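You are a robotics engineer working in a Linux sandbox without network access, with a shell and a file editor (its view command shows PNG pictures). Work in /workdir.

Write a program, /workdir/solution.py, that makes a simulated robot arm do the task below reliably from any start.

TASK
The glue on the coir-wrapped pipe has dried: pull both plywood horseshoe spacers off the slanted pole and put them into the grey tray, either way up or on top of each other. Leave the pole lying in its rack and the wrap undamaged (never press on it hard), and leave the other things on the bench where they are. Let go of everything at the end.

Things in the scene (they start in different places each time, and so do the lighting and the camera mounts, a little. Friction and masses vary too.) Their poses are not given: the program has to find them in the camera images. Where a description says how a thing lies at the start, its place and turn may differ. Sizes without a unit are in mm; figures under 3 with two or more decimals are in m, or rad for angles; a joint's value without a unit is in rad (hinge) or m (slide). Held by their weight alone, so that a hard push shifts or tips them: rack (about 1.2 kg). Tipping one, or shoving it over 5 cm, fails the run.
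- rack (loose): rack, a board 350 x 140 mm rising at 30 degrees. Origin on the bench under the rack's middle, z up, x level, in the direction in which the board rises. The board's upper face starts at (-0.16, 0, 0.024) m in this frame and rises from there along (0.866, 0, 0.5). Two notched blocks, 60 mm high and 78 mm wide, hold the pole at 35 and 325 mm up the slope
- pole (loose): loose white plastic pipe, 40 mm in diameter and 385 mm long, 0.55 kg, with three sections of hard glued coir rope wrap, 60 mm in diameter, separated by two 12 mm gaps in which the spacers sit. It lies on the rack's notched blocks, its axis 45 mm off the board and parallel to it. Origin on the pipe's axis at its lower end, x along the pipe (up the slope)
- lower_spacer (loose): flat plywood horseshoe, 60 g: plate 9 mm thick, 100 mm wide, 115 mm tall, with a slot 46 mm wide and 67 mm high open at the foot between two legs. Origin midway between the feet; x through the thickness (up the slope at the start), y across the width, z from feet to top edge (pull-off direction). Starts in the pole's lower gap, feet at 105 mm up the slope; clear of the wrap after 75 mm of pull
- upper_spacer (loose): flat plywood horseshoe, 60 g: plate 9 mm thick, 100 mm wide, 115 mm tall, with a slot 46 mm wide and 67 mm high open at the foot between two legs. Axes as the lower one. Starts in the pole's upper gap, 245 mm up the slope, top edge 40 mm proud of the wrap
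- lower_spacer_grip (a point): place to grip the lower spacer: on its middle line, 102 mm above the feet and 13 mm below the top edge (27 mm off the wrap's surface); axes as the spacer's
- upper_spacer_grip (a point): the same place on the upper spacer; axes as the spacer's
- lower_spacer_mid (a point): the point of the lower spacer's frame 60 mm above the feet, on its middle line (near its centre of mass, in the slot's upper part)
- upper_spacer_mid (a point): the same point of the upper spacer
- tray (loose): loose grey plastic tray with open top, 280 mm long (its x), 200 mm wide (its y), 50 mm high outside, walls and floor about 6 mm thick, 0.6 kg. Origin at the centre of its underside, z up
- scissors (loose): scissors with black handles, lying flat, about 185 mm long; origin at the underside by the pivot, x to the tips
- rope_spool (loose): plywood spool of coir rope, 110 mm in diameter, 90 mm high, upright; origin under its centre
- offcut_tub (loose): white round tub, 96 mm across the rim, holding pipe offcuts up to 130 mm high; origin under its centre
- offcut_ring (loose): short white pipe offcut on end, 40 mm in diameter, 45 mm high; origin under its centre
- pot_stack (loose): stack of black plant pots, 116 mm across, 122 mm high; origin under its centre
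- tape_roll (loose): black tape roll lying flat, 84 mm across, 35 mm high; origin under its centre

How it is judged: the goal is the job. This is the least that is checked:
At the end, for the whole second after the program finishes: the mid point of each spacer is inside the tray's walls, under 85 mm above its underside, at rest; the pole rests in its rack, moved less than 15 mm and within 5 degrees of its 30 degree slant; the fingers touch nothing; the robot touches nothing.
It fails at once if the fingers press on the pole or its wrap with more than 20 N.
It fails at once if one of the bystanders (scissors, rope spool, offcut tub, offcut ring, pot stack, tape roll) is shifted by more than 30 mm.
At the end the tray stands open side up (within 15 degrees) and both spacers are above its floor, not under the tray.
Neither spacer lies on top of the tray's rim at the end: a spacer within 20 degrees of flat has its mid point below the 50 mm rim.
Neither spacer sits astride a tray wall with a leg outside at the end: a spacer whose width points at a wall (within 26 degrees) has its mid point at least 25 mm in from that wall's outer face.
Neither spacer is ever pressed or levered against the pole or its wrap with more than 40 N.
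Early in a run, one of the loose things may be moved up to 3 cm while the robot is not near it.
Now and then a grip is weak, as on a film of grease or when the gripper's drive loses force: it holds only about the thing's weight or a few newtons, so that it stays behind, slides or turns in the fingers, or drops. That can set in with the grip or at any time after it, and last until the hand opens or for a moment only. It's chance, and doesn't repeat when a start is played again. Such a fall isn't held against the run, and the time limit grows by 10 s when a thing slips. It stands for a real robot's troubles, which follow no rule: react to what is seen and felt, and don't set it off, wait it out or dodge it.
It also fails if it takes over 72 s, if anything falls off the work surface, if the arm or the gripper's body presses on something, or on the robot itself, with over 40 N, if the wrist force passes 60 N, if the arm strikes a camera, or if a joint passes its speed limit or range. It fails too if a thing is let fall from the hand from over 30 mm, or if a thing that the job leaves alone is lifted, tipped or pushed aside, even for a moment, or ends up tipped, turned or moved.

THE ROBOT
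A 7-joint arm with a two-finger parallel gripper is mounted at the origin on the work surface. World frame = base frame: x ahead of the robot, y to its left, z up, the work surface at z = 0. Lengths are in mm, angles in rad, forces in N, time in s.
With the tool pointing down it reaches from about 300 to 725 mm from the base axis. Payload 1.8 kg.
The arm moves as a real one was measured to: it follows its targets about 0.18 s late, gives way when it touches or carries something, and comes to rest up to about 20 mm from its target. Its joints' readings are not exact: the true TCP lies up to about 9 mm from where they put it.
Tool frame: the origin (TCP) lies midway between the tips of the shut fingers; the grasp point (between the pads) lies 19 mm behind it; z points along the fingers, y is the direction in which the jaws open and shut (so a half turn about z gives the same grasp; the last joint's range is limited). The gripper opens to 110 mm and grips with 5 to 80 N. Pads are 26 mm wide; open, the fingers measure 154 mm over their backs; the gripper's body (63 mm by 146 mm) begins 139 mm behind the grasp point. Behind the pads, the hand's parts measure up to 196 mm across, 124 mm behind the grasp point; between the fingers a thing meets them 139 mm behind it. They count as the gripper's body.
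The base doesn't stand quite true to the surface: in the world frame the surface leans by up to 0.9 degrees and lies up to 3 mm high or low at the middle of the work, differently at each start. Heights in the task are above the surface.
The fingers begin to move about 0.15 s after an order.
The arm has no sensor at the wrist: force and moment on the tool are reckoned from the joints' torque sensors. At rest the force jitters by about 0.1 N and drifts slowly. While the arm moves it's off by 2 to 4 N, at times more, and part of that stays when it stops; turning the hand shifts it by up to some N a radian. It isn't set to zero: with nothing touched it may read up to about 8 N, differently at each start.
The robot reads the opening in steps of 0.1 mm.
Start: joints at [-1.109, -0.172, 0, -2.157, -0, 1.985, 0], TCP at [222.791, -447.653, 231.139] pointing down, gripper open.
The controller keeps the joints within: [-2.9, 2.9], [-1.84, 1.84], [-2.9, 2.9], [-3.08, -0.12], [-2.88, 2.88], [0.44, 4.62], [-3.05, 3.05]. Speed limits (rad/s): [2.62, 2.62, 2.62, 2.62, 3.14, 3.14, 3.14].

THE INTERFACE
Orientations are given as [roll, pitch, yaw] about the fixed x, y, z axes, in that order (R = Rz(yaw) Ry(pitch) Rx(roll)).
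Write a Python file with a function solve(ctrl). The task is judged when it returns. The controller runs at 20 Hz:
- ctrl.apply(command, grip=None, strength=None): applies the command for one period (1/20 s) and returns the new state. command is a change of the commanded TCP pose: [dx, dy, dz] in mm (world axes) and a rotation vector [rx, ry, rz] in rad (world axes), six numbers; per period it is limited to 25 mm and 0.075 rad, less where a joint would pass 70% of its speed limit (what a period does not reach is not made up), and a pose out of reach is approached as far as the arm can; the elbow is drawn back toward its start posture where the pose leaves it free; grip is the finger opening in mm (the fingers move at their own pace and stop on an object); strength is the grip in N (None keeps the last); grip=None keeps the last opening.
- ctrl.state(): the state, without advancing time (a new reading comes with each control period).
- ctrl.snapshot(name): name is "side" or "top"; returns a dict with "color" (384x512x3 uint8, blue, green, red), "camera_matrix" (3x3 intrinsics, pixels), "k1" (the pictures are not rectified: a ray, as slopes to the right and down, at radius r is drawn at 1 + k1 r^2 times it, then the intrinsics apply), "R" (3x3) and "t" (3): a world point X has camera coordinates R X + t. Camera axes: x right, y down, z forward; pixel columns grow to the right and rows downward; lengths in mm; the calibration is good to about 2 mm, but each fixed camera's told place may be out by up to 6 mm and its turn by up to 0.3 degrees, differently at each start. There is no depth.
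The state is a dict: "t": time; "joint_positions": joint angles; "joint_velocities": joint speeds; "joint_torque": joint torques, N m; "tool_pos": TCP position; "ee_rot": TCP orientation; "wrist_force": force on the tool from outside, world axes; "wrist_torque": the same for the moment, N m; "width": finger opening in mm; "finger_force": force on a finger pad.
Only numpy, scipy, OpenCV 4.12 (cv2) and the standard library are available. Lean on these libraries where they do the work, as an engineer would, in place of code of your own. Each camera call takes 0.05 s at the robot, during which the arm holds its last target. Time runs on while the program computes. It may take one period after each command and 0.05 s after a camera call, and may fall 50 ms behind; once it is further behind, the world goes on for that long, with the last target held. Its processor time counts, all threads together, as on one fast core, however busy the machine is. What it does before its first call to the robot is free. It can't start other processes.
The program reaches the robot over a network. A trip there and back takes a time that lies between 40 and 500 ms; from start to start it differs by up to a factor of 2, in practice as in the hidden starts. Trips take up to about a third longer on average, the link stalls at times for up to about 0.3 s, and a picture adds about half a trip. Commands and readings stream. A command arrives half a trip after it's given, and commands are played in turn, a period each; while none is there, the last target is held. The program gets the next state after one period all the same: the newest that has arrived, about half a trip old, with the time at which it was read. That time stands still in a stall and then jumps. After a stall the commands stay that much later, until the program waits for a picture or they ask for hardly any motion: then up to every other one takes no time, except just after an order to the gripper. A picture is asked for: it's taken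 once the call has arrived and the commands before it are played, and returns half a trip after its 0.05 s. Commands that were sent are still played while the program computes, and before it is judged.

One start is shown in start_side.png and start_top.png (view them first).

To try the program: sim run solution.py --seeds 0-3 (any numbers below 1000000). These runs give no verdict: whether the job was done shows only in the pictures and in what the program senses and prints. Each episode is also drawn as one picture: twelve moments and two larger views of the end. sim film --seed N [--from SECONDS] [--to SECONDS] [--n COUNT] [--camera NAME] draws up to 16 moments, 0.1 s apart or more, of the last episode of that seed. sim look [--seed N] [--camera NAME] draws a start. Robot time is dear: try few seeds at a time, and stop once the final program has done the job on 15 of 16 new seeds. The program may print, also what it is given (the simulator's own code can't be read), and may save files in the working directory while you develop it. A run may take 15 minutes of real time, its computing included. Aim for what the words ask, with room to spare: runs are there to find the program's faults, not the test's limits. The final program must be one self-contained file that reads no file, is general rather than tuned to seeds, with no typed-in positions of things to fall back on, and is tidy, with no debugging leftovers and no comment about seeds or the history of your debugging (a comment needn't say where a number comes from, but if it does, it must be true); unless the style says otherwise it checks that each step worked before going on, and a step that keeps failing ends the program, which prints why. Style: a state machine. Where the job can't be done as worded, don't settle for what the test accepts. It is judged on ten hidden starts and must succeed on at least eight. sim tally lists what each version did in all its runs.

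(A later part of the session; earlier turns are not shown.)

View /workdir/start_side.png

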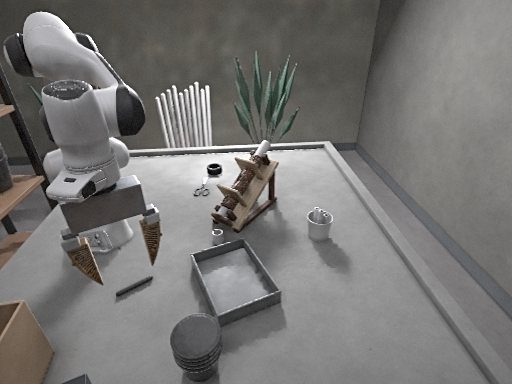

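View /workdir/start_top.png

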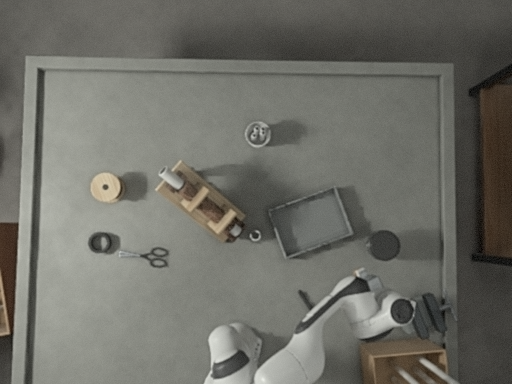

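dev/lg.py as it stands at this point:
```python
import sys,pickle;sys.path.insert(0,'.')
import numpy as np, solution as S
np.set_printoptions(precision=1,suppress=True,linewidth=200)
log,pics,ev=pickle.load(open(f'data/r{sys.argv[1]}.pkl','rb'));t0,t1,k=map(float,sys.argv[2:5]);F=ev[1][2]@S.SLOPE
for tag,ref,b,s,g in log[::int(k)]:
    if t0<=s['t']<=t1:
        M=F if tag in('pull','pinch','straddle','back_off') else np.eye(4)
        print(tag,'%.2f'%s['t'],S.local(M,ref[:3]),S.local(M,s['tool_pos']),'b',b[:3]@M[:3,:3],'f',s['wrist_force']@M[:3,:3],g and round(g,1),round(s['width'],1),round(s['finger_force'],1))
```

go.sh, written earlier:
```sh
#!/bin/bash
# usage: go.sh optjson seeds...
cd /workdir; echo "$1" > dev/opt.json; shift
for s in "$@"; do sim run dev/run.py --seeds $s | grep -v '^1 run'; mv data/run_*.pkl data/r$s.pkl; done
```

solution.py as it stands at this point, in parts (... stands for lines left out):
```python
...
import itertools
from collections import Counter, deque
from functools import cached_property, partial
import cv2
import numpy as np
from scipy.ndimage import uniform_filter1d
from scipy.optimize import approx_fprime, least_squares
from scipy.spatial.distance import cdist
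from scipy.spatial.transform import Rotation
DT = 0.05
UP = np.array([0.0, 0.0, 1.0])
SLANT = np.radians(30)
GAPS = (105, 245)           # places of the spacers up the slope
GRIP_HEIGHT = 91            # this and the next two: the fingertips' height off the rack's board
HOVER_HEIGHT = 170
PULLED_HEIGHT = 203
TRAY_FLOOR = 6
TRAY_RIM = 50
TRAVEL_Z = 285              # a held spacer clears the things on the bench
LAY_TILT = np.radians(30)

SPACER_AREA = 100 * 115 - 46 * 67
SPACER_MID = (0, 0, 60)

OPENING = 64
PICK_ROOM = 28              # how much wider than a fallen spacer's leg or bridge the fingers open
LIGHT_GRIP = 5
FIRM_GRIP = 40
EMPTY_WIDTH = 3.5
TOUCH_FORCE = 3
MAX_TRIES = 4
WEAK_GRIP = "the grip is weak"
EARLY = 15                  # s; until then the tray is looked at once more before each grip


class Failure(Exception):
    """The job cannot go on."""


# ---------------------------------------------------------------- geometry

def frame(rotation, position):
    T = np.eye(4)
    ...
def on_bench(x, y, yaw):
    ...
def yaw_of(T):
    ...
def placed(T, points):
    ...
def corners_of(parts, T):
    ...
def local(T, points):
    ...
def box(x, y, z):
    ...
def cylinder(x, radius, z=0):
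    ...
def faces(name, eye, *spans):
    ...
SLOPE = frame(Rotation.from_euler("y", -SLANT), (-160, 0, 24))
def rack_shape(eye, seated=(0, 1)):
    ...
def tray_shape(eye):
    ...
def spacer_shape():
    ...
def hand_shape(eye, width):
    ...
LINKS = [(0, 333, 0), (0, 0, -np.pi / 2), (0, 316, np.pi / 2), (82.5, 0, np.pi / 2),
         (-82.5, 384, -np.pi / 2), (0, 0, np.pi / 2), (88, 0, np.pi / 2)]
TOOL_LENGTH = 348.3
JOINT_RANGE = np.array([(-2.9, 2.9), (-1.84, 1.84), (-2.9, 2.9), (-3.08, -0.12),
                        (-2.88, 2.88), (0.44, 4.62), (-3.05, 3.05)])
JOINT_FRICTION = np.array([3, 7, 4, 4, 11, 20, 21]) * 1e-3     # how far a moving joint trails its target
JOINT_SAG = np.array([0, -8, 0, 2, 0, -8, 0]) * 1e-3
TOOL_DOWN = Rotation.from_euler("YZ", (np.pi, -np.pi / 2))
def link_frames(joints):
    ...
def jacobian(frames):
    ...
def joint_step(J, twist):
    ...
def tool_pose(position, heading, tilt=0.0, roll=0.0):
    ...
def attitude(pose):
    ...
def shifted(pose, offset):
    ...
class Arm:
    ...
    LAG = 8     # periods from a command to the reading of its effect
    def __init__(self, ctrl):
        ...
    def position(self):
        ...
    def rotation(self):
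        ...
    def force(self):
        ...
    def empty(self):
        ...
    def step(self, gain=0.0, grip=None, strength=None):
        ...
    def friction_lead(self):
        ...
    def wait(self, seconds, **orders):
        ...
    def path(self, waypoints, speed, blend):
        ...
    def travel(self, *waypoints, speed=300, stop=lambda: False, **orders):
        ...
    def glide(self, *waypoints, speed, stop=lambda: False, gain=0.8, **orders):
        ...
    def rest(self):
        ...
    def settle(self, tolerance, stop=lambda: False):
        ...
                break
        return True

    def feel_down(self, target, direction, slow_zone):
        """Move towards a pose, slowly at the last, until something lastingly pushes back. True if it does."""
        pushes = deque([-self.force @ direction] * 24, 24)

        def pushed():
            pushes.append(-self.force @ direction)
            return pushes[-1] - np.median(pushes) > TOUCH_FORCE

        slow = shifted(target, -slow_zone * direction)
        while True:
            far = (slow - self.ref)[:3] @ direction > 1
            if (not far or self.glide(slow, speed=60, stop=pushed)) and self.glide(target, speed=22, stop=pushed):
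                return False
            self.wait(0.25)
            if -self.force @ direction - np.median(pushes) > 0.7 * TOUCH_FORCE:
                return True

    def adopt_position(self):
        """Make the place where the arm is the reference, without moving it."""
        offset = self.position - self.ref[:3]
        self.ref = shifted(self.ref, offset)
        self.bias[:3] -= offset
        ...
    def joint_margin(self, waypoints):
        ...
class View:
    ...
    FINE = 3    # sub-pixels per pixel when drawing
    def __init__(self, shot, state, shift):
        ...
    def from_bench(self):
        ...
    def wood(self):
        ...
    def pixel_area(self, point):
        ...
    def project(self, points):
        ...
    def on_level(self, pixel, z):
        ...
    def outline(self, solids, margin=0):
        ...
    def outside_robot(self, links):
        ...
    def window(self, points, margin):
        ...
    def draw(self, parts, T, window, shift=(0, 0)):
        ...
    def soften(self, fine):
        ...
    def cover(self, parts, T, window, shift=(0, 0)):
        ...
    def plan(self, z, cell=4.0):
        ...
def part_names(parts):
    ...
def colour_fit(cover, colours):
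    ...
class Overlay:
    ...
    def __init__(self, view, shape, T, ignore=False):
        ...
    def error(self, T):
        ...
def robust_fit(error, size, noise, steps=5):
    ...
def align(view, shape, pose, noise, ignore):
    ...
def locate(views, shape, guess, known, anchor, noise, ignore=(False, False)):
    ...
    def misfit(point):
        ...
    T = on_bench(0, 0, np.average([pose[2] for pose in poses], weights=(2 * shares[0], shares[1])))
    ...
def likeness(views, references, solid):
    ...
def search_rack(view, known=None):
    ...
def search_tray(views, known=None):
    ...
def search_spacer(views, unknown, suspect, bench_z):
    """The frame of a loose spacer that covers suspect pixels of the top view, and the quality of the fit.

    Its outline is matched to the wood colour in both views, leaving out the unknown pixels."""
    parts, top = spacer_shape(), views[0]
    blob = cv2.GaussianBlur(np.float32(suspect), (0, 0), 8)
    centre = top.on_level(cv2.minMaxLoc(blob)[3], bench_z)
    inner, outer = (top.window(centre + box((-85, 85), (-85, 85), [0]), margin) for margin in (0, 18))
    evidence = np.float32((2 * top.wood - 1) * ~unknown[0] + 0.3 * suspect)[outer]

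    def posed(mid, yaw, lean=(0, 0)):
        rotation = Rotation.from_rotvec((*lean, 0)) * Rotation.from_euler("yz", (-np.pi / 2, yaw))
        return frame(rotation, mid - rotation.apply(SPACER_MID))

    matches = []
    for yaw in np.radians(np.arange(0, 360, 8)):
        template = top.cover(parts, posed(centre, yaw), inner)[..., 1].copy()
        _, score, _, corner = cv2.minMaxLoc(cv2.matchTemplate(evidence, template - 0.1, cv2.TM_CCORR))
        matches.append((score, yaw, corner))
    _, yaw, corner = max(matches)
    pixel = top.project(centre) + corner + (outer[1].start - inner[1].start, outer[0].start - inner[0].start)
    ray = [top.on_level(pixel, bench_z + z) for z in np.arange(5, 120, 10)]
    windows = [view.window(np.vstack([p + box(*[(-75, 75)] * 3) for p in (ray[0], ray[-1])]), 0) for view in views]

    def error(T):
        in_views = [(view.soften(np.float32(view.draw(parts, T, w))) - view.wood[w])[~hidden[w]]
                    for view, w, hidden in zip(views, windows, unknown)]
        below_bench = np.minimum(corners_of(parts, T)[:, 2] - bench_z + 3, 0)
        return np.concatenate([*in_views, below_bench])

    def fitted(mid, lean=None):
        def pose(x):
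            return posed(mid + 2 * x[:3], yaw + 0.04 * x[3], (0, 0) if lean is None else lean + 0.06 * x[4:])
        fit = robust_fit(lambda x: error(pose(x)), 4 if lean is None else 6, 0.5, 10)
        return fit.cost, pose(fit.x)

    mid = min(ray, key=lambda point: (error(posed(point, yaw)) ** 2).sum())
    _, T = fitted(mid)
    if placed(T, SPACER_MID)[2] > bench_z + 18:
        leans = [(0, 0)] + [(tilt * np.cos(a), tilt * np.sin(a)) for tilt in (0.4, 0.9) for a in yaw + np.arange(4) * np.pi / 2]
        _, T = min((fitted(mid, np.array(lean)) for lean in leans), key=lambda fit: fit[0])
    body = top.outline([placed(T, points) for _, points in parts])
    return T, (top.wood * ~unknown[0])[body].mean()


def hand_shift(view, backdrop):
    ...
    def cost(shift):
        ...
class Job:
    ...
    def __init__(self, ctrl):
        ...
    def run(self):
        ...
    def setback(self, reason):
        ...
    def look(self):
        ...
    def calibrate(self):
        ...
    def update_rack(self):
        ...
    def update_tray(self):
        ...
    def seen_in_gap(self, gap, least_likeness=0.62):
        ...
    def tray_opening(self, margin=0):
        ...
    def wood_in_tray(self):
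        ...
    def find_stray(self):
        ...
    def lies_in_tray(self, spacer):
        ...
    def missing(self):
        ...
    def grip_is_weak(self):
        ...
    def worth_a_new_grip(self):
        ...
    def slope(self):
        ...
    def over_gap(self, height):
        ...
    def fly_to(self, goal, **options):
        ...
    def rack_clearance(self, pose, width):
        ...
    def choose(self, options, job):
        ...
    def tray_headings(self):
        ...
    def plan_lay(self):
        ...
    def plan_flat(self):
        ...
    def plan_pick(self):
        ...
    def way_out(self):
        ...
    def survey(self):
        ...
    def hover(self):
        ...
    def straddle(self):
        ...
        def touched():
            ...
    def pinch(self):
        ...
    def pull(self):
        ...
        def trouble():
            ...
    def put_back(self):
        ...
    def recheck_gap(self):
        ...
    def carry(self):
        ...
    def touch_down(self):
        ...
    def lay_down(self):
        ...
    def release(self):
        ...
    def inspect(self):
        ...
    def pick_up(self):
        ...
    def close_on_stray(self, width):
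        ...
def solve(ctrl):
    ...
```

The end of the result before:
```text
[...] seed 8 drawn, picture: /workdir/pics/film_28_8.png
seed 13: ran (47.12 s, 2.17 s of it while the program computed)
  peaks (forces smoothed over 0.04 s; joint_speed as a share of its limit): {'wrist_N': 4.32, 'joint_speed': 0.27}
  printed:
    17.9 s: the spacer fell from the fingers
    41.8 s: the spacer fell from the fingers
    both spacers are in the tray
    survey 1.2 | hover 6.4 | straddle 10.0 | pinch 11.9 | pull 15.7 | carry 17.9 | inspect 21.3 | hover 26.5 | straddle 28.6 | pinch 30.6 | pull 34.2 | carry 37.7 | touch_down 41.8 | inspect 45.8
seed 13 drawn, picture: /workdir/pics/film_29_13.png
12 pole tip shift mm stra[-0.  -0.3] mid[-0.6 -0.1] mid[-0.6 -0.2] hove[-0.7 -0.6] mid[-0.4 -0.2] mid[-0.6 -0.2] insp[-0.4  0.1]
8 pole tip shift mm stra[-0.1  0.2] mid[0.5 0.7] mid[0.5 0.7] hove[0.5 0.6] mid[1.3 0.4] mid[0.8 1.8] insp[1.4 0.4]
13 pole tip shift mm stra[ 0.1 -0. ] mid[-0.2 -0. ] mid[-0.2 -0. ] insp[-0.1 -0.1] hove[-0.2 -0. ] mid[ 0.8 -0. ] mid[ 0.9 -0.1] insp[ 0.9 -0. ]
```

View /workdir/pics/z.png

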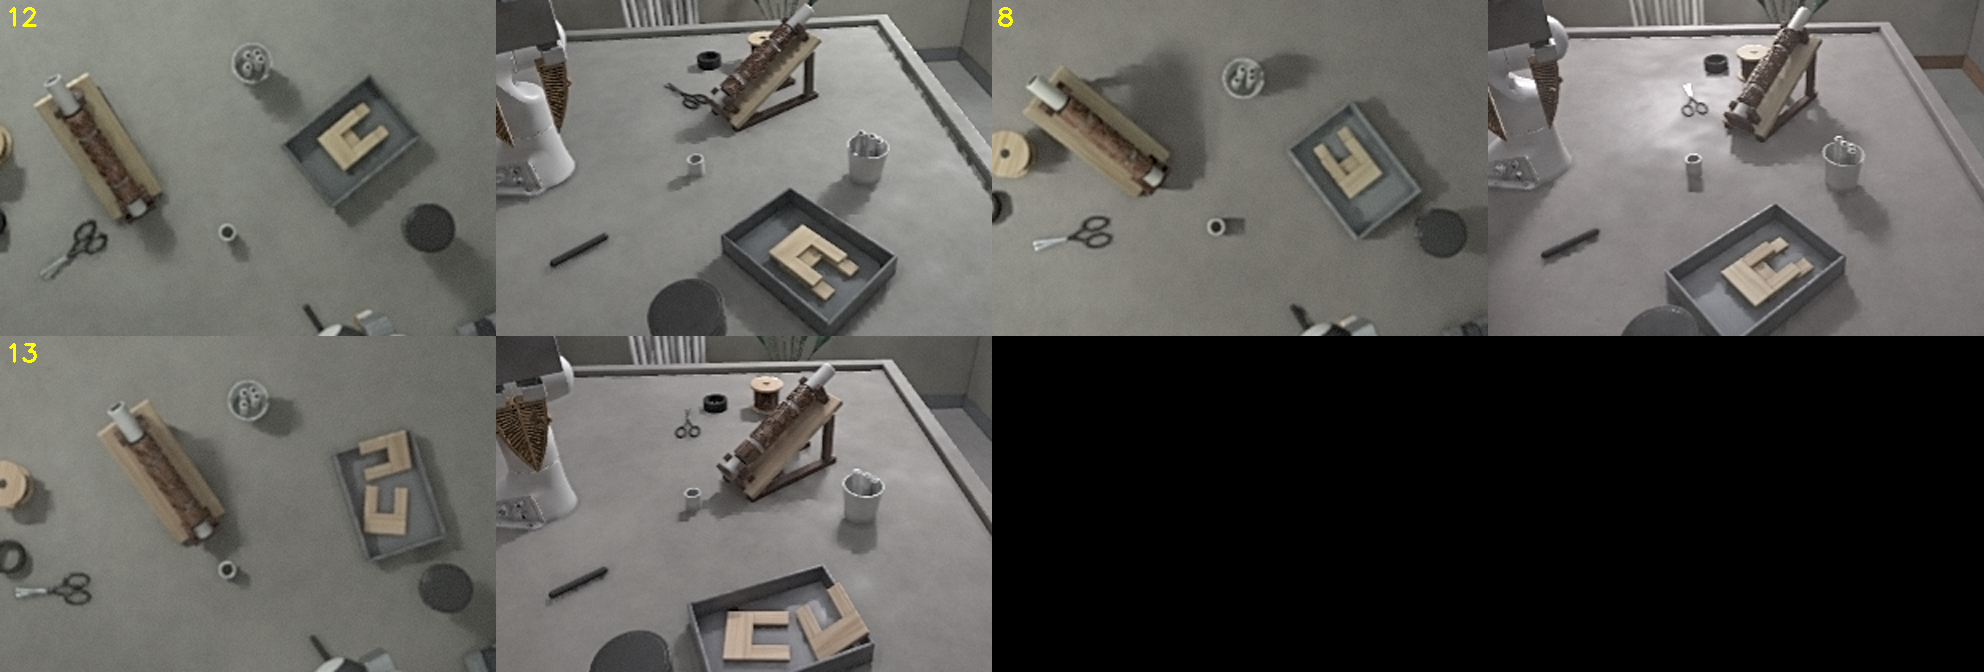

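```bash
cd /workdir; sim film --seed 12 --from 21.3 --to 23.6 --n 12 --camera side; python3 dev/lg.py 12 20.6 23.9 2
```

```text
picture: /workdir/pics/part_1_12.png
touch_down 20.62 [ 629.3 -377.8   94.4] [ 629.8 -376.5   99.4] b [ 4.3  2.4 -0.1] f [ 3.8  3.9 -0.2] None 6.8 40.0
touch_down 20.73 [ 629.3 -377.8   92.2] [ 630.3 -376.5   99. ] b [ 4.3  2.3 -0.1] f [3.2 4.2 1.2] None 6.8 40.0
touch_down 20.82 [ 629.3 -377.8   90. ] [ 630.9 -376.6   98.8] b [ 4.2  2.2 -0.1] f [3.  4.1 1.7] None 6.8 40.0
touch_down 20.93 [ 629.3 -377.8   87.8] [ 631.7 -376.7   98.6] b [ 4.   2.1 -0.1] f [2.7 4.5 2.6] None 6.8 40.0
touch_down 21.02 [ 629.3 -377.8   86.7] [ 632.4 -377.    98.4] b [ 3.9  2.1 -0.1] f [2.2 4.4 3.5] None 6.8 40.0
touch_down 21.12 [ 629.3 -377.8   86.7] [ 632.9 -377.1   98.2] b [ 3.9  2.1 -0.1] f [2.  4.5 4.2] None 6.8 40.0
touch_down 21.23 [ 629.3 -377.8   86.7] [ 633.4 -377.2   98. ] b [ 3.9  2.1 -0.1] f [1.7 4.4 4.8] None 6.8 40.0
lay_down 21.32 [ 629.1 -377.5   86.3] [ 633.4 -377.3   98. ] b [ 3.6  2.  -0.1] f [1.7 4.6 4.8] 12.1 6.8 40.0
lay_down 21.43 [ 628.  -375.9   84.3] [ 633.5 -377.3   98. ] b [ 3.5  1.7 -0.2] f [1.7 4.6 4.8] 16.2 6.8 40.0
lay_down 21.52 [ 626.  -373.    80.8] [ 633.4 -377.3   97.9] b [ 3.4  1.2 -0.5] f [2.6 4.8 3.6] 20.4 8.3 9.5
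lay_down 21.62 [ 623.8 -369.8   76.9] [ 632.1 -376.4   94.5] b [ 3.4  0.8 -0.9] f [3.1 3.2 0.5] 24.5 12.6 0.1
lay_down 21.71 [ 621.6 -366.6   73.1] [ 630.5 -375.1   89.6] b [ 3.4  0.4 -1.2] f [3.2 2.8 1.3] 28.7 16.1 0.2
lay_down 21.82 [ 619.4 -363.4   69.2] [ 628.8 -372.7   83.1] b [ 3.3  0.2 -1.3] f [2.7 3.3 0.3] 32.8 20.6 0.1
lay_down 21.93 [ 617.2 -360.2   65.3] [ 627.  -369.9   77.4] b [ 3.1  0.1 -1.3] f [ 3.6  3.5 -0.7] 37.0 25.1 0.1
lay_down 22.01 [ 615.  -357.    61.4] [ 625.4 -367.8   73.8] b [ 2.9 -0.  -1.2] f [ 3.3  3.6 -0. ] 41.2 28.6 0.1
lay_down 22.12 [ 612.8 -353.8   57.5] [ 622.9 -364.5   69.2] b [ 2.7 -0.  -1.1] f [ 4.   3.5 -0.3] 45.3 33.3 0.1
lay_down 22.23 [ 610.6 -350.6   53.6] [ 620.4 -361.3   64.9] b [ 2.5 -0.  -1. ] f [ 3.2  3.3 -0.1] 49.5 37.6 0.1
lay_down 22.32 [ 608.4 -347.4   49.8] [ 617.6 -357.8   60.3] b [ 2.3 -0.  -0.9] f [ 2.7  3.5 -1. ] 53.6 41.6 0.1
lay_down 22.43 [ 606.5 -344.6   46.5] [ 615.1 -354.4   55.8] b [ 2.1  0.  -0.8] f [ 3.5  3.9 -0.8] 57.8 45.8 0.1
lay_down 22.52 [ 605.5 -343.2   44.7] [ 612.6 -351.1   51.7] b [ 1.9  0.1 -0.6] f [ 3.7  2.  -1.2] 61.9 50.0 0.2
lay_down 22.62 [ 605.3 -343.    44.4] [ 610.2 -347.9   48. ] b [ 1.7  0.1 -0.5] f [ 3.2  2.1 -1.5] None 54.1 0.2
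lay_down 22.73 [ 604.5 -341.9   44.4] [ 608.1 -345.    44.9] b [ 1.6  0.2 -0.4] f [ 3.1  2.  -1. ] None 58.3 0.0
lay_down 22.82 [ 602.5 -339.5   44.4] [ 607.1 -343.2   43.3] b [ 1.5  0.2 -0.2] f [ 2.9  2.2 -0.8] None 62.5 0.0
lay_down 22.93 [ 599.6 -336.    44.4] [ 607.4 -342.7   43.7] b [ 1.4  0.2 -0.1] f [ 2.6  2.2 -0.7] None 63.8 0.0
lay_down 23.02 [ 596.8 -332.5   44.4] [ 608.9 -343.2   45.6] b [ 1.2  0.1 -0.1] f [ 2.4  2.1 -0.4] None 63.9 0.0
lay_down 23.12 [ 594.8 -330.1   44.4] [ 610.1 -343.1   47.4] b [ 1.1 -0.1 -0.2] f [ 2.1  1.7 -0.3] None 63.9 0.0
lay_down 23.23 [ 593.9 -329.    44.4] [ 609.4 -341.5   47.8] b [ 0.8 -0.3 -0.5] f [ 2.5  1.8 -0.8] None 63.9 0.0
lay_down 23.32 [ 593.9 -329.    44.4] [ 607.4 -338.5   47.4] b [ 0.6 -0.5 -0.7] f [ 2.5  1.5 -0.4] None 63.9 0.0
lay_down 23.43 [ 593.5 -328.6   48. ] [ 605.2 -335.3   46.9] b [ 0.2 -0.7 -1.1] f [ 2.5  1.9 -0.5] None 63.9 0.0
lay_down 23.52 [ 592.6 -327.4   56.3] [ 603.5 -333.3   46.5] b [-0.4 -0.5 -1.6] f [ 3.   1.9 -0.2] None 63.9 0.0
lay_down 23.62 [ 591.3 -325.8   68.1] [ 602.2 -332.6   46.3] b [-1.1 -0.2 -1.8] f [ 3.1  2.1 -0.7] None 63.9 0.0
lay_down 23.73 [ 590.2 -324.5   78.2] [ 600.4 -332.3   46.5] b [-1.7  0.  -2. ] f [ 3.6  2.2 -1.3] None 63.9 0.0
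lay_down 23.82 [ 589.6 -323.8   83.5] [ 597.4 -332.5   49.2] b [-2.2  0.3 -2.1] f [ 3.9  2.8 -2.6] None 63.9 0.0
```

```bash
cd /workdir; python3 - <<'E'
s=open('solution.py').read()
def rep(a,b):
    global s
    assert s.count(a)==1,(a,s.count(a))
    s=s.replace(a,b)
rep('''        def pushed():
            pushes.append(-self.force @ direction)
            return pushes[-1] - np.median(pushes) > TOUCH_FORCE

        slow = shifted(target, -slow_zone * direction)
        while True:
            far = (slow - self.ref)[:3] @ direction > 1
            if (not far or self.glide(slow, speed=60, stop=pushed)) and self.glide(target, speed=22, stop=pushed):
                return False
            self.wait(0.25)
            if -self.force @ direction - np.median(pushes) > 0.7 * TOUCH_FORCE:
                return True
''','''        def stop():
            pushes.append(-self.force @ direction)
            return self.empty or pushes[-1] - np.median(pushes) > TOUCH_FORCE

        slow = shifted(target, -slow_zone * direction)
        while not self.empty:
            far = (slow - self.ref)[:3] @ direction > 1
            if (not far or self.glide(slow, speed=60, stop=stop)) and self.glide(target, speed=22, stop=stop):
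                break
            self.wait(0.25)
            if -self.force @ direction - np.median(pushes) > 0.7 * TOUCH_FORCE:
                return True
        return False
''')
rep('''        leans = [(0, 0)] + [(tilt * np.cos(a), tilt * np.sin(a)) for tilt in (0.4, 0.9) for a in yaw + np.arange(4) * np.pi / 2]
        _, T = min((fitted(mid, np.array(lean)) for lean in leans), key=lambda fit: fit[0])''','''        axes = [np.array([np.cos(a), np.sin(a)]) for a in yaw + np.arange(4) * np.pi / 2]
        leans = [np.zeros(2)] + [tilt * axis for tilt in (0.4, 0.9) for axis in axes]
        _, T = min((fitted(mid, lean) for lean in leans), key=lambda fit: fit[0])''')
rep('''MAX_TRIES = 4
WEAK_GRIP = "the grip is weak"
''','''
WEAK_GRIP = "the grip is weak"
MAX_TRIES = 4
''')
rep('''SPACER_AREA = 100''','''SPACER_AREA = 100''')
open('solution.py','w').write(s)
E
awk 'length>120{print FILENAME":"NR}' solution.py; wc -l solution.py; sed -n '1,50p;175,300p' solution.py; sed -n '/^class Job/,$p' solution.py | head -150
```

```bash
cd /workdir; sim run solution.py --seeds 100-103
```

```text
1115 solution.py
"""Pull both horseshoe spacers off the slanted pole and lay them in the tray.

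The rack, the tray and the robot's own hand are located by drawing simple models of them
over the two camera pictures. Seeing the hand ties both cameras to the arm's readings.
Contacts are made slowly and are felt. Lengths are in mm, angles in rad, forces in N.
"""
import itertools
from collections import Counter, deque
from functools import cached_property, partial

import cv2
import numpy as np
from scipy.ndimage import uniform_filter1d
from scipy.optimize import approx_fprime, least_squares
from scipy.spatial.distance import cdist
from scipy.spatial.transform import Rotation

DT = 0.05
UP = np.array([0.0, 0.0, 1.0])

SLANT = np.radians(30)
GAPS = (105, 245)           # places of the spacers up the slope
GRIP_HEIGHT = 91            # this and the next two: the fingertips' height off the rack's board
HOVER_HEIGHT = 170
PULLED_HEIGHT = 203
TRAY_FLOOR = 6
TRAY_RIM = 50
TRAVEL_Z = 285              # a held spacer clears the things on the bench
LAY_TILT = np.radians(30)

SPACER_AREA = 100 * 115 - 46 * 67
SPACER_MID = (0, 0, 60)

OPENING = 64
PICK_ROOM = 28              # how much wider than a fallen spacer's leg or bridge the fingers open
LIGHT_GRIP = 5
FIRM_GRIP = 40
EMPTY_WIDTH = 3.5
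TOUCH_FORCE = 3

WEAK_GRIP = "the grip is weak"
MAX_TRIES = 4
EARLY = 15                  # s; until then the tray is looked at once more before each grip


class Failure(Exception):
    """The job cannot go on."""


# ---------------------------------------------------------------- geometry


def jacobian(frames):
    axes, origins = frames[:7, :3, 2], frames[:7, :3, 3]
    return np.vstack([np.cross(axes, frames[7, :3, 3] - origins).T, axes.T])


def joint_step(J, twist):
    """The smallest change of the joints that moves the tool by a twist (damped least squares)."""
    return J.T @ np.linalg.solve(J @ J.T + np.diag([100] * 3 + [1e-3] * 3), twist)


def tool_pose(position, heading, tilt=0.0, roll=0.0):
    """A pose: the jaws open along the heading, and the tilt swings the fingertips towards it."""
    return np.array([*position, heading, tilt, roll], float)


def attitude(pose):
    return Rotation.from_euler("ZYX", (pose[3], -pose[4], pose[5])) * TOOL_DOWN


def shifted(pose, offset):
    return pose + np.append(offset, (0, 0, 0))


class Arm:
    """Steers along a reference pose, leading it by the joints' friction and by a learnt bias."""

    LAG = 8     # periods from a command to the reading of its effect

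    def __init__(self, ctrl):
        self.ctrl = ctrl
        self.state = ctrl.state()
        self.rest_joints = np.array(self.state["joint_positions"])
        heading = (self.rotation * TOOL_DOWN.inv()).as_euler("ZYX")[0]
        self.ref = tool_pose(self.position, heading)
        self.past = deque([self.ref] * (self.LAG + 4), self.LAG + 4)
        self.bias = np.zeros(6)
        self.joint_directions = np.zeros(7)
        self.sent = self.position, self.rotation

    @property
    def position(self):
        return np.array(self.state["tool_pos"])

    @property
    def rotation(self):
        return Rotation.from_euler("xyz", self.state["ee_rot"])

    @property
    def force(self):
        return np.array(self.state["wrist_force"])

    @property
    def empty(self):
        return self.state["width"] < EMPTY_WIDTH

    def step(self, gain=0.0, grip=None, strength=None):
        """One period. While the reference moves, only errors across its path are learnt."""
        self.past.append(self.ref)
        due = self.past[-self.LAG]
        error, travel = due[:3] - self.position, (self.ref - self.past[0])[:3]
        if np.linalg.norm(travel) > 0.5:
            error -= travel * (error @ travel) / (travel @ travel)
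        turn = (attitude(due) * self.rotation.inv()).as_rotvec()
        self.bias += gain * DT * np.append(error, turn / 2)
        limit = np.array([25, 25, 25, 0.05, 0.05, 0.05])
        self.bias = np.clip(self.bias, -limit, limit)
        lead = self.bias + self.friction_lead()
        position = self.ref[:3] + lead[:3]
        rotation = Rotation.from_rotvec(lead[3:]) * attitude(self.ref)
        command = np.append(position - self.sent[0], (rotation * self.sent[1].inv()).as_rotvec())
        self.sent = position, rotation
        self.state = self.ctrl.apply(command, grip, strength)

    def friction_lead(self):
        J = jacobian(link_frames(self.state["joint_positions"]))
        before = self.past[-2]
        twist = np.append((self.ref - before)[:3], (attitude(self.ref) * attitude(before).inv()).as_rotvec())
        change = np.clip(joint_step(J, twist) / 0.002, -0.5, 0.5)
        self.joint_directions = np.clip(self.joint_directions + change, -1, 1)
        return J @ (JOINT_SAG + JOINT_FRICTION * self.joint_directions)

    def wait(self, seconds, **orders):
        for _ in range(round(seconds / DT)):
            self.step(**orders)

    def path(self, waypoints, speed, blend):
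        """Reference poses, one a period, through the waypoints with rounded corners."""
        poses = np.vstack([self.ref, *waypoints])
        legs = np.diff(poses, axis=0)
        seconds = np.maximum(np.linalg.norm(legs[:, :3], axis=1) / speed, np.linalg.norm(legs[:, 3:], axis=1) / 0.9)
        knots = np.append(0, np.cumsum(seconds + 1e-6))
        half = round(blend / DT / 2)
        times = np.arange(-half, knots[-1] / DT + half + 1) * DT
        line = np.column_stack([np.interp(times, knots, column) for column in poses.T])
        return uniform_filter1d(line, 2 * half + 1, axis=0, mode="nearest")

    def travel(self, *waypoints, speed=300, stop=lambda: False, **orders):
        """A quick move in free space. False if it was cut short."""
        for pose in self.path(waypoints, speed, 0.5):
            self.ref = pose
            self.bias *= 0.95
            self.step(**orders)
            if stop():
                return False
        return True

    def glide(self, *waypoints, speed, stop=lambda: False, gain=0.8, **orders):
        """A slow, corrected move. False if it was cut short."""
        for pose in self.path(waypoints, speed, 0.2):
            self.ref = pose
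            self.step(gain, **orders)
            if stop():
                return False
        return True

    def rest(self):
        """Wait until the readings show the arm standing still."""
        trail = deque(maxlen=4)
        for k in range(30):
            self.step()
            if not trail or self.state["t"] > trail[-1][0]:
                trail.append((self.state["t"], self.position))
            if k >= 6 and len(trail) == 4 and np.linalg.norm(trail[-1][1] - trail[0][1]) < 2:
                break
class Job:
    """The state machine: each state is a method that returns the next state, or None when done."""

    def __init__(self, ctrl):
        self.ctrl, self.arm = ctrl, Arm(ctrl)
        self.park = tool_pose((*0.75 * self.arm.ref[:2], 330), self.arm.ref[3])
        self.shifts = np.zeros((2, 2))      # of each camera's picture, found from the hand
        self.calibrated = False
        self.views = self.first_views = None
        self.seated_views = None            # views of the spacers in their gaps
        self.rack = self.tray = self.stray = None
        self.seated = [0, 1]                # the gaps that still hold a spacer
        self.delivered = 0                  # spacers that were felt or seen to land in the tray
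        self.wood_seen = 0.0                # in the tray, when last looked at
        self.free_force = None              # the force reading before the fingers closed
        self.grip_pose = None
        self.flat_hold = None               # for a spacer held flat: its middle in the tool's frame
        self.target = None                  # the pose in which the held spacer meets the tray's floor
        self.blocked = []                   # places where the fingers or a spacer met an obstacle
        self.setbacks = Counter()

    def run(self):
        state = self.survey
        while state:
            state = state()

    def setback(self, reason):
        self.setbacks[reason] += 1
        if self.setbacks[reason] >= MAX_TRIES:
            raise Failure(f"{reason}, {MAX_TRIES} times")
        print(f"{self.arm.state['t']:.1f} s: {reason}")

    # Perception.

    def look(self):
        shots = [self.ctrl.snapshot(name) for name in ("top", "side")]
        self.views = [View(shot, self.ctrl.state(), shift) for shot, shift in zip(shots, self.shifts)]

    def calibrate(self):
        for view, first, shift in zip(self.views, self.first_views, self.shifts):
            correction = hand_shift(view, first)
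            for centre in (shift, view.K[:2, 2], first.K[:2, 2]):
                centre += correction
        self.calibrated = True

    def update_rack(self):
        guess, score = search_rack(self.views[0], self.rack)
        if score < (0.35 if self.rack is None else 0.2):
            return False
        shape = partial(rack_shape, seated=self.seated)
        before, self.rack = self.rack, locate(self.views, shape, guess, self.rack, placed(SLOPE, (175, 0, 60)), 5)
        if before is not None and np.linalg.norm((self.rack - before)[:2, 3]) > 10:
            self.seated_views = None
        return True

    def update_tray(self):
        guess, score = search_tray(self.views, self.tray)
        if score < 0.6:
            return False
        wood = [cv2.dilate(view.wood, np.ones((5, 5))) > 0.5 for view in self.views]
        self.tray = locate(self.views, tray_shape, guess, self.tray, (0, 0, 35), 2, wood)
        return True

    def seen_in_gap(self, gap, least_likeness=0.62):
        if self.seated_views is None:
            return False
        upper_half = placed(self.slope, box((GAPS[gap] - 4.5, GAPS[gap] + 4.5), (-50, 50), (55, 115)))
        return likeness(self.views, self.seated_views, upper_half) > least_likeness

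    def tray_opening(self, margin=0):
        return self.views[0].outline([placed(self.tray, box((-134, 134), (-94, 94), [TRAY_RIM]))], margin)

    def wood_in_tray(self):
        """The area of plywood seen in the tray, in spacers."""
        top = self.views[0]
        pixels = (top.wood > 0.3) & self.tray_opening() & top.free
        return pixels.sum() * top.pixel_area(self.tray[:3, 3]) / SPACER_AREA

    def find_stray(self):
        """The frame of a spacer that is neither on the pole nor in the tray, or None."""
        unknown = []
        for view, first in zip(self.views, self.first_views):
            rack = [placed(self.rack, p) for _, p in rack_shape(local(self.rack, view.eye), self.seated)]
            wood_before = cv2.dilate(first.wood * first.free, np.ones((3, 3))) > 0.5
            unknown.append(~view.free | view.outline(rack, 1) | wood_before)
        top, side = self.views
        unknown[1] |= side.outline([corners_of(tray_shape(UP), self.tray)], 1) & (side.wood < 0.5)
        reach = top.outline([cylinder([0], 850)[:, ::-1]]) & self.first_views[0].free
        suspect = (top.wood > 0.5) & reach & ~unknown[0] & ~self.tray_opening(1)
        suspect = cv2.morphologyEx(np.uint8(suspect), cv2.MORPH_OPEN, np.ones((3, 3))) > 0
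        for _ in range(3):
            if suspect.sum() * top.pixel_area(self.tray[:3, 3]) < 0.08 * SPACER_AREA:
                break
            T, quality = search_spacer(self.views, unknown, suspect, self.rack[2, 3])
            if quality > 0.5 and not self.lies_in_tray(T):
                return T
            suspect &= ~top.outline([corners_of(spacer_shape(), T)], 4)
        return None

    def lies_in_tray(self, spacer):
        """Whether a spacer rests on the tray's floor, flat or leaning, with no part down outside a wall."""
        corners = local(self.tray, corners_of(spacer_shape(), spacer))
        low = np.vstack([corners[corners[:, 2] < TRAY_RIM - 12], local(self.tray, placed(spacer, SPACER_MID))])
        return corners[:, 2].min() < 25 and np.all(np.abs(low[:, :2]) < (140, 100))

    def missing(self):
        return len(self.seated) + self.delivered < 2

    def grip_is_weak(self):
        return self.arm.state["finger_force"] < 0.75 * FIRM_GRIP

    def worth_a_new_grip(self):
        return self.grip_is_weak() and self.setbacks[WEAK_GRIP] < MAX_TRIES - 1

    # Planning.

    @property
    def slope(self):
        return self.rack @ SLOPE

    def over_gap(self, height):
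        return tool_pose(placed(self.slope, (GAPS[self.seated[0]], 0, height)), yaw_of(self.rack), SLANT)

    def fly_to(self, goal, **options):
        """Rise, cross above everything, and come down to the goal. False if cut short."""
        start, z = self.arm.ref, max(TRAVEL_Z, goal[2])
        if np.linalg.norm((goal - start)[:3]) < 80:
            return self.arm.travel(goal, **options)
        rise = shifted(start, UP * max(0, z - 60 - start[2]))
        above = shifted(goal, UP * (z - goal[2]))
        crossing = [shifted(p, UP * max(0, z - p[2])) for p in np.linspace(rise, above, 5)[[1, 4]]]
        return self.arm.travel(rise, *crossing, goal, **options)

    def rack_clearance(self, pose, width):
        """The least gap between the rack and the hand with its wrist, both taken as spheres."""
        along = np.arange(10, 400, 20)
        rack = np.vstack([placed(self.slope, box(along[:-2], (-60, -30, 0, 30, 60), [-5])),
                          placed(self.slope, box(along, (-25, 0, 25), [60])),
                          placed(self.rack, box(np.arange(-150, 150, 20), (-55, 55), [5]))])
        for gap in self.seated:
            rack = np.vstack([rack, placed(self.slope, box([GAPS[gap]], (-40, 0, 40), (75, 105)))])
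        spheres = [(0, side * (width / 2 + 0.18 * z), -z, 10 + 0.12 * z) for side in (-1, 1) for z in range(5, 140, 20)]
        spheres += [(0, y, -190, 42) for y in (-45, 0, 45)] + [(0, 0, -z, 80) for z in (280, 340, 400)]
        spheres = np.array(spheres)
        centres = placed(frame(attitude(pose), pose[:3]), spheres[:, :3])
        return (cdist(rack, centres) - spheres[:, 3]).min() - 10

    def choose(self, options, job):
        """The best of (pose, lowest pose, finger opening, extra cost), by turn, joint room and clearance."""
        ranked = []
```

```text
seed 100: ran (46.07 s, 2.17 s of it while the program computed)
  peaks (forces smoothed over 0.04 s; joint_speed as a share of its limit): {'wrist_N': 4.45, 'joint_speed': 0.27}
  printed:
    both spacers are in the tray
seed 101: ran (45.43 s, 1.68 s of it while the program computed)
  peaks (forces smoothed over 0.04 s; joint_speed as a share of its limit): {'wrist_N': 6.62, 'joint_speed': 0.29}
  printed:
    both spacers are in the tray
seed 102: ran (56.33 s, 1.84 s of it while the program computed)
  peaks (forces smoothed over 0.04 s; joint_speed as a share of its limit): {'wrist_N': 7.28, 'joint_speed': 0.7}
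  printed:
    13.3 s: the grip is weak
    37.2 s: the grip is weak
    both spacers are in the tray
seed 103: ran (50.51 s, 1.88 s of it while the program computed)
  peaks (forces smoothed over 0.04 s; joint_speed as a share of its limit): {'wrist_N': 8.7, 'joint_speed': 0.37}
  printed:
    both spacers are in the tray
seed 100 drawn, picture: /workdir/pics/film_33_100.png
seed 101 drawn, picture: /workdir/pics/film_33_101.png
seed 102 drawn, picture: /workdir/pics/film_33_102.png
seed 103 drawn, picture: /workdir/pics/film_33_103.png
4 run
```

View /workdir/pics/film_33_102.png

```bash
cd /workdir; grep -E '^\s*(def|class) ' solution.py | awk '{print $2}' | cut -d'(' -f1 | sort | uniq -d; dev/go.sh '{"v":1}' 102; python3 - <<'E'
import pickle,numpy as np
np.set_printoptions(precision=2,suppress=True,linewidth=200)
log,_,_=pickle.load(open('data/r102.pkl','rb'))
for tag,ref,b,s,g in log[::3]:
    v=np.abs(s['joint_velocities'])/[2.62,2.62,2.62,2.62,3.14,3.14,3.14]
    if v.max()>.38: print(tag,round(s['t'],2),ref,s['joint_positions'],v)
E
```

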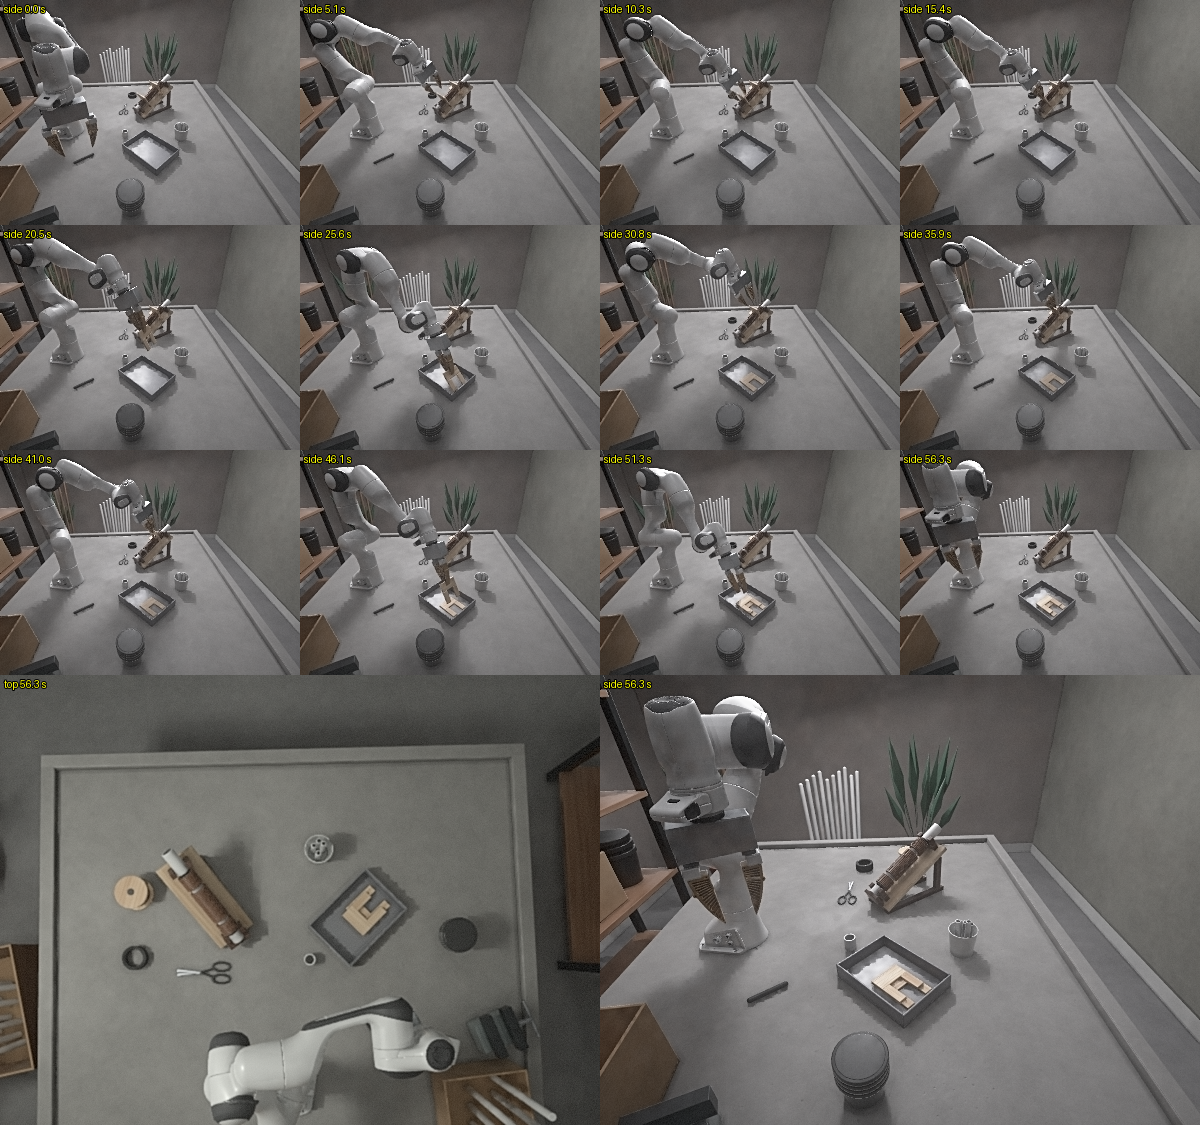

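```text
__init__
error
seed 102: ran (51.14 s, 1.84 s of it while the program computed)
  peaks (forces smoothed over 0.04 s; joint_speed as a share of its limit): {'wrist_N': 6.42, 'joint_speed': 0.69}
  printed:
    both spacers are in the tray
    survey 1.2 rack[591.1 272.2  -8.8] 37.3 tray[ 536.7 -249.5   -3.9] sh[0. 0. 0. 0.]
    hover 6.9 rack[591.8 262.1   1. ] 36.9 tray[ 516.5 -254.2    0.3] sh[-2.5 -0.5 -1.   1.8]
    straddle 10.7 at[103.2  -0.7  93.4] f[ 0.  -0.5 -0.4][1.3 1.  1.4] w63.9 ff0
    pinch 12.6 at[106.8  -0.4  92. ] f[-0.3 -0.1 -1.6][0.9 0.5 0. ] w7.0 ff40
    pull 15.1 at[106.1   1.2 173.5] f[-1.4 -1.7 -1.9][1.  0.6 1.9] w7.0 ff40
    carry 18.4
    touch_down 21.6 at[-43.8   0.1  85.1] ang[-0.8  0.5] q[-0.5  0.1  0.  -2.4 -1.1  3.   2.9]
    lay_down 24.2
    hover 29.4 rack[591.8 262.1   1. ] 36.9 tray[ 516.3 -254.6    1. ] sh[-2.5 -0.5 -1.   1.8]
    straddle 31.5 at[245.5  -1.2  94.9] f[-0.6 -1.8 -0.7][1.  0.2 1.6] w63.9 ff0
    pinch 33.5 at[247.3  -1.7  95.8] f[-1.  -0.1 -1.6][0.8 0.3 0.4] w6.8 ff40
    pull 36.0 at[247.8   0.2 185.9] f[-0.1 -0.4 -2.8][2.  1.9 0.3] w6.8 ff40
    carry 39.3
    touch_down 42.4 at[19.  -3.7 83.5] ang[2.3 0.5] q[-0.5  0.7 -0.  -1.3  0.2  1.5 -1.4]
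    lay_down 45.0
    inspect 49.8 seated[] del2 wood1.61 stray None
seed 102 drawn, picture: /workdir/pics/film_34_102.png
lay_down 22.69 [ 515.33 -253.42   40.77   -0.82    0.52    0.  ] [-0.3   0.14 -0.22 -2.44 -1.17  3.01  3.01] [0.57 0.02 0.6  0.04 0.   0.08 0.02]
lay_down 22.83 [ 513.07 -251.03   38.57   -0.82    0.52    0.  ] [-0.06  0.15 -0.47 -2.45 -1.17  3.05  3.02] [0.67 0.04 0.68 0.05 0.   0.09 0.03]
lay_down 22.99 [ 512.64 -250.57   38.45   -0.82    0.52    0.  ] [ 0.19  0.17 -0.72 -2.48 -1.16  3.09  3.02] [0.54 0.06 0.52 0.06 0.05 0.08 0.  ]
carry 36.78 [540.44 107.09 317.15   1.09   0.52   0.  ] [ 0.45 -0.36 -0.21 -2.31  0.25  2.38  0.87] [0.02 0.03 0.23 0.   0.09 0.13 0.42]
carry 36.93 [536.65  69.94 313.74   1.22   0.52   0.  ] [ 0.46 -0.37 -0.32 -2.3   0.29  2.3   0.65] [0.01 0.01 0.28 0.05 0.09 0.21 0.5 ]
carry 37.06 [532.86  32.79 310.33   1.36   0.52   0.  ] [ 0.46 -0.37 -0.41 -2.28  0.33  2.21  0.46] [0.   0.01 0.28 0.1  0.07 0.25 0.49]
carry 37.23 [529.08  -4.36 306.91   1.49   0.52   0.  ] [ 0.46 -0.35 -0.53 -2.21  0.36  2.06  0.2 ] [0.   0.09 0.25 0.18 0.07 0.28 0.46]
carry 37.38 [525.29 -41.51 303.5    1.62   0.52   0.  ] [ 0.46 -0.29 -0.62 -2.13  0.4   1.93 -0.02] [0.03 0.2  0.2  0.23 0.07 0.29 0.45]
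carry 37.53 [521.5  -78.67 300.08   1.76   0.52   0.  ] [ 0.42 -0.19 -0.68 -2.03  0.44  1.79 -0.23] [0.13 0.29 0.12 0.28 0.09 0.3  0.46]
carry 37.68 [ 517.71 -115.82  296.67    1.89    0.52    0.  ] [ 0.36 -0.07 -0.71 -1.91  0.47  1.65 -0.44] [0.22 0.33 0.03 0.33 0.07 0.3  0.44]
carry 37.83 [ 513.93 -152.97  293.26    2.02    0.52    0.  ] [ 0.26  0.07 -0.71 -1.77  0.5   1.51 -0.64] [0.26 0.34 0.02 0.37 0.04 0.28 0.41]
carry 37.98 [ 510.22 -189.28  289.07    2.15    0.52    0.  ] [ 0.15  0.2  -0.69 -1.62  0.51  1.39 -0.82] [0.32 0.33 0.11 0.4  0.   0.25 0.37]
carry 38.13 [ 507.38 -217.16  277.15    2.25    0.52    0.  ] [ 0.02  0.32 -0.63 -1.45  0.51  1.28 -0.99] [0.32 0.31 0.15 0.42 0.   0.22 0.33]
carry 38.29 [ 505.57 -234.9   255.93    2.32    0.52    0.  ] [-0.11  0.45 -0.56 -1.27  0.49  1.17 -1.14] [0.29 0.29 0.17 0.44 0.07 0.18 0.28]
```

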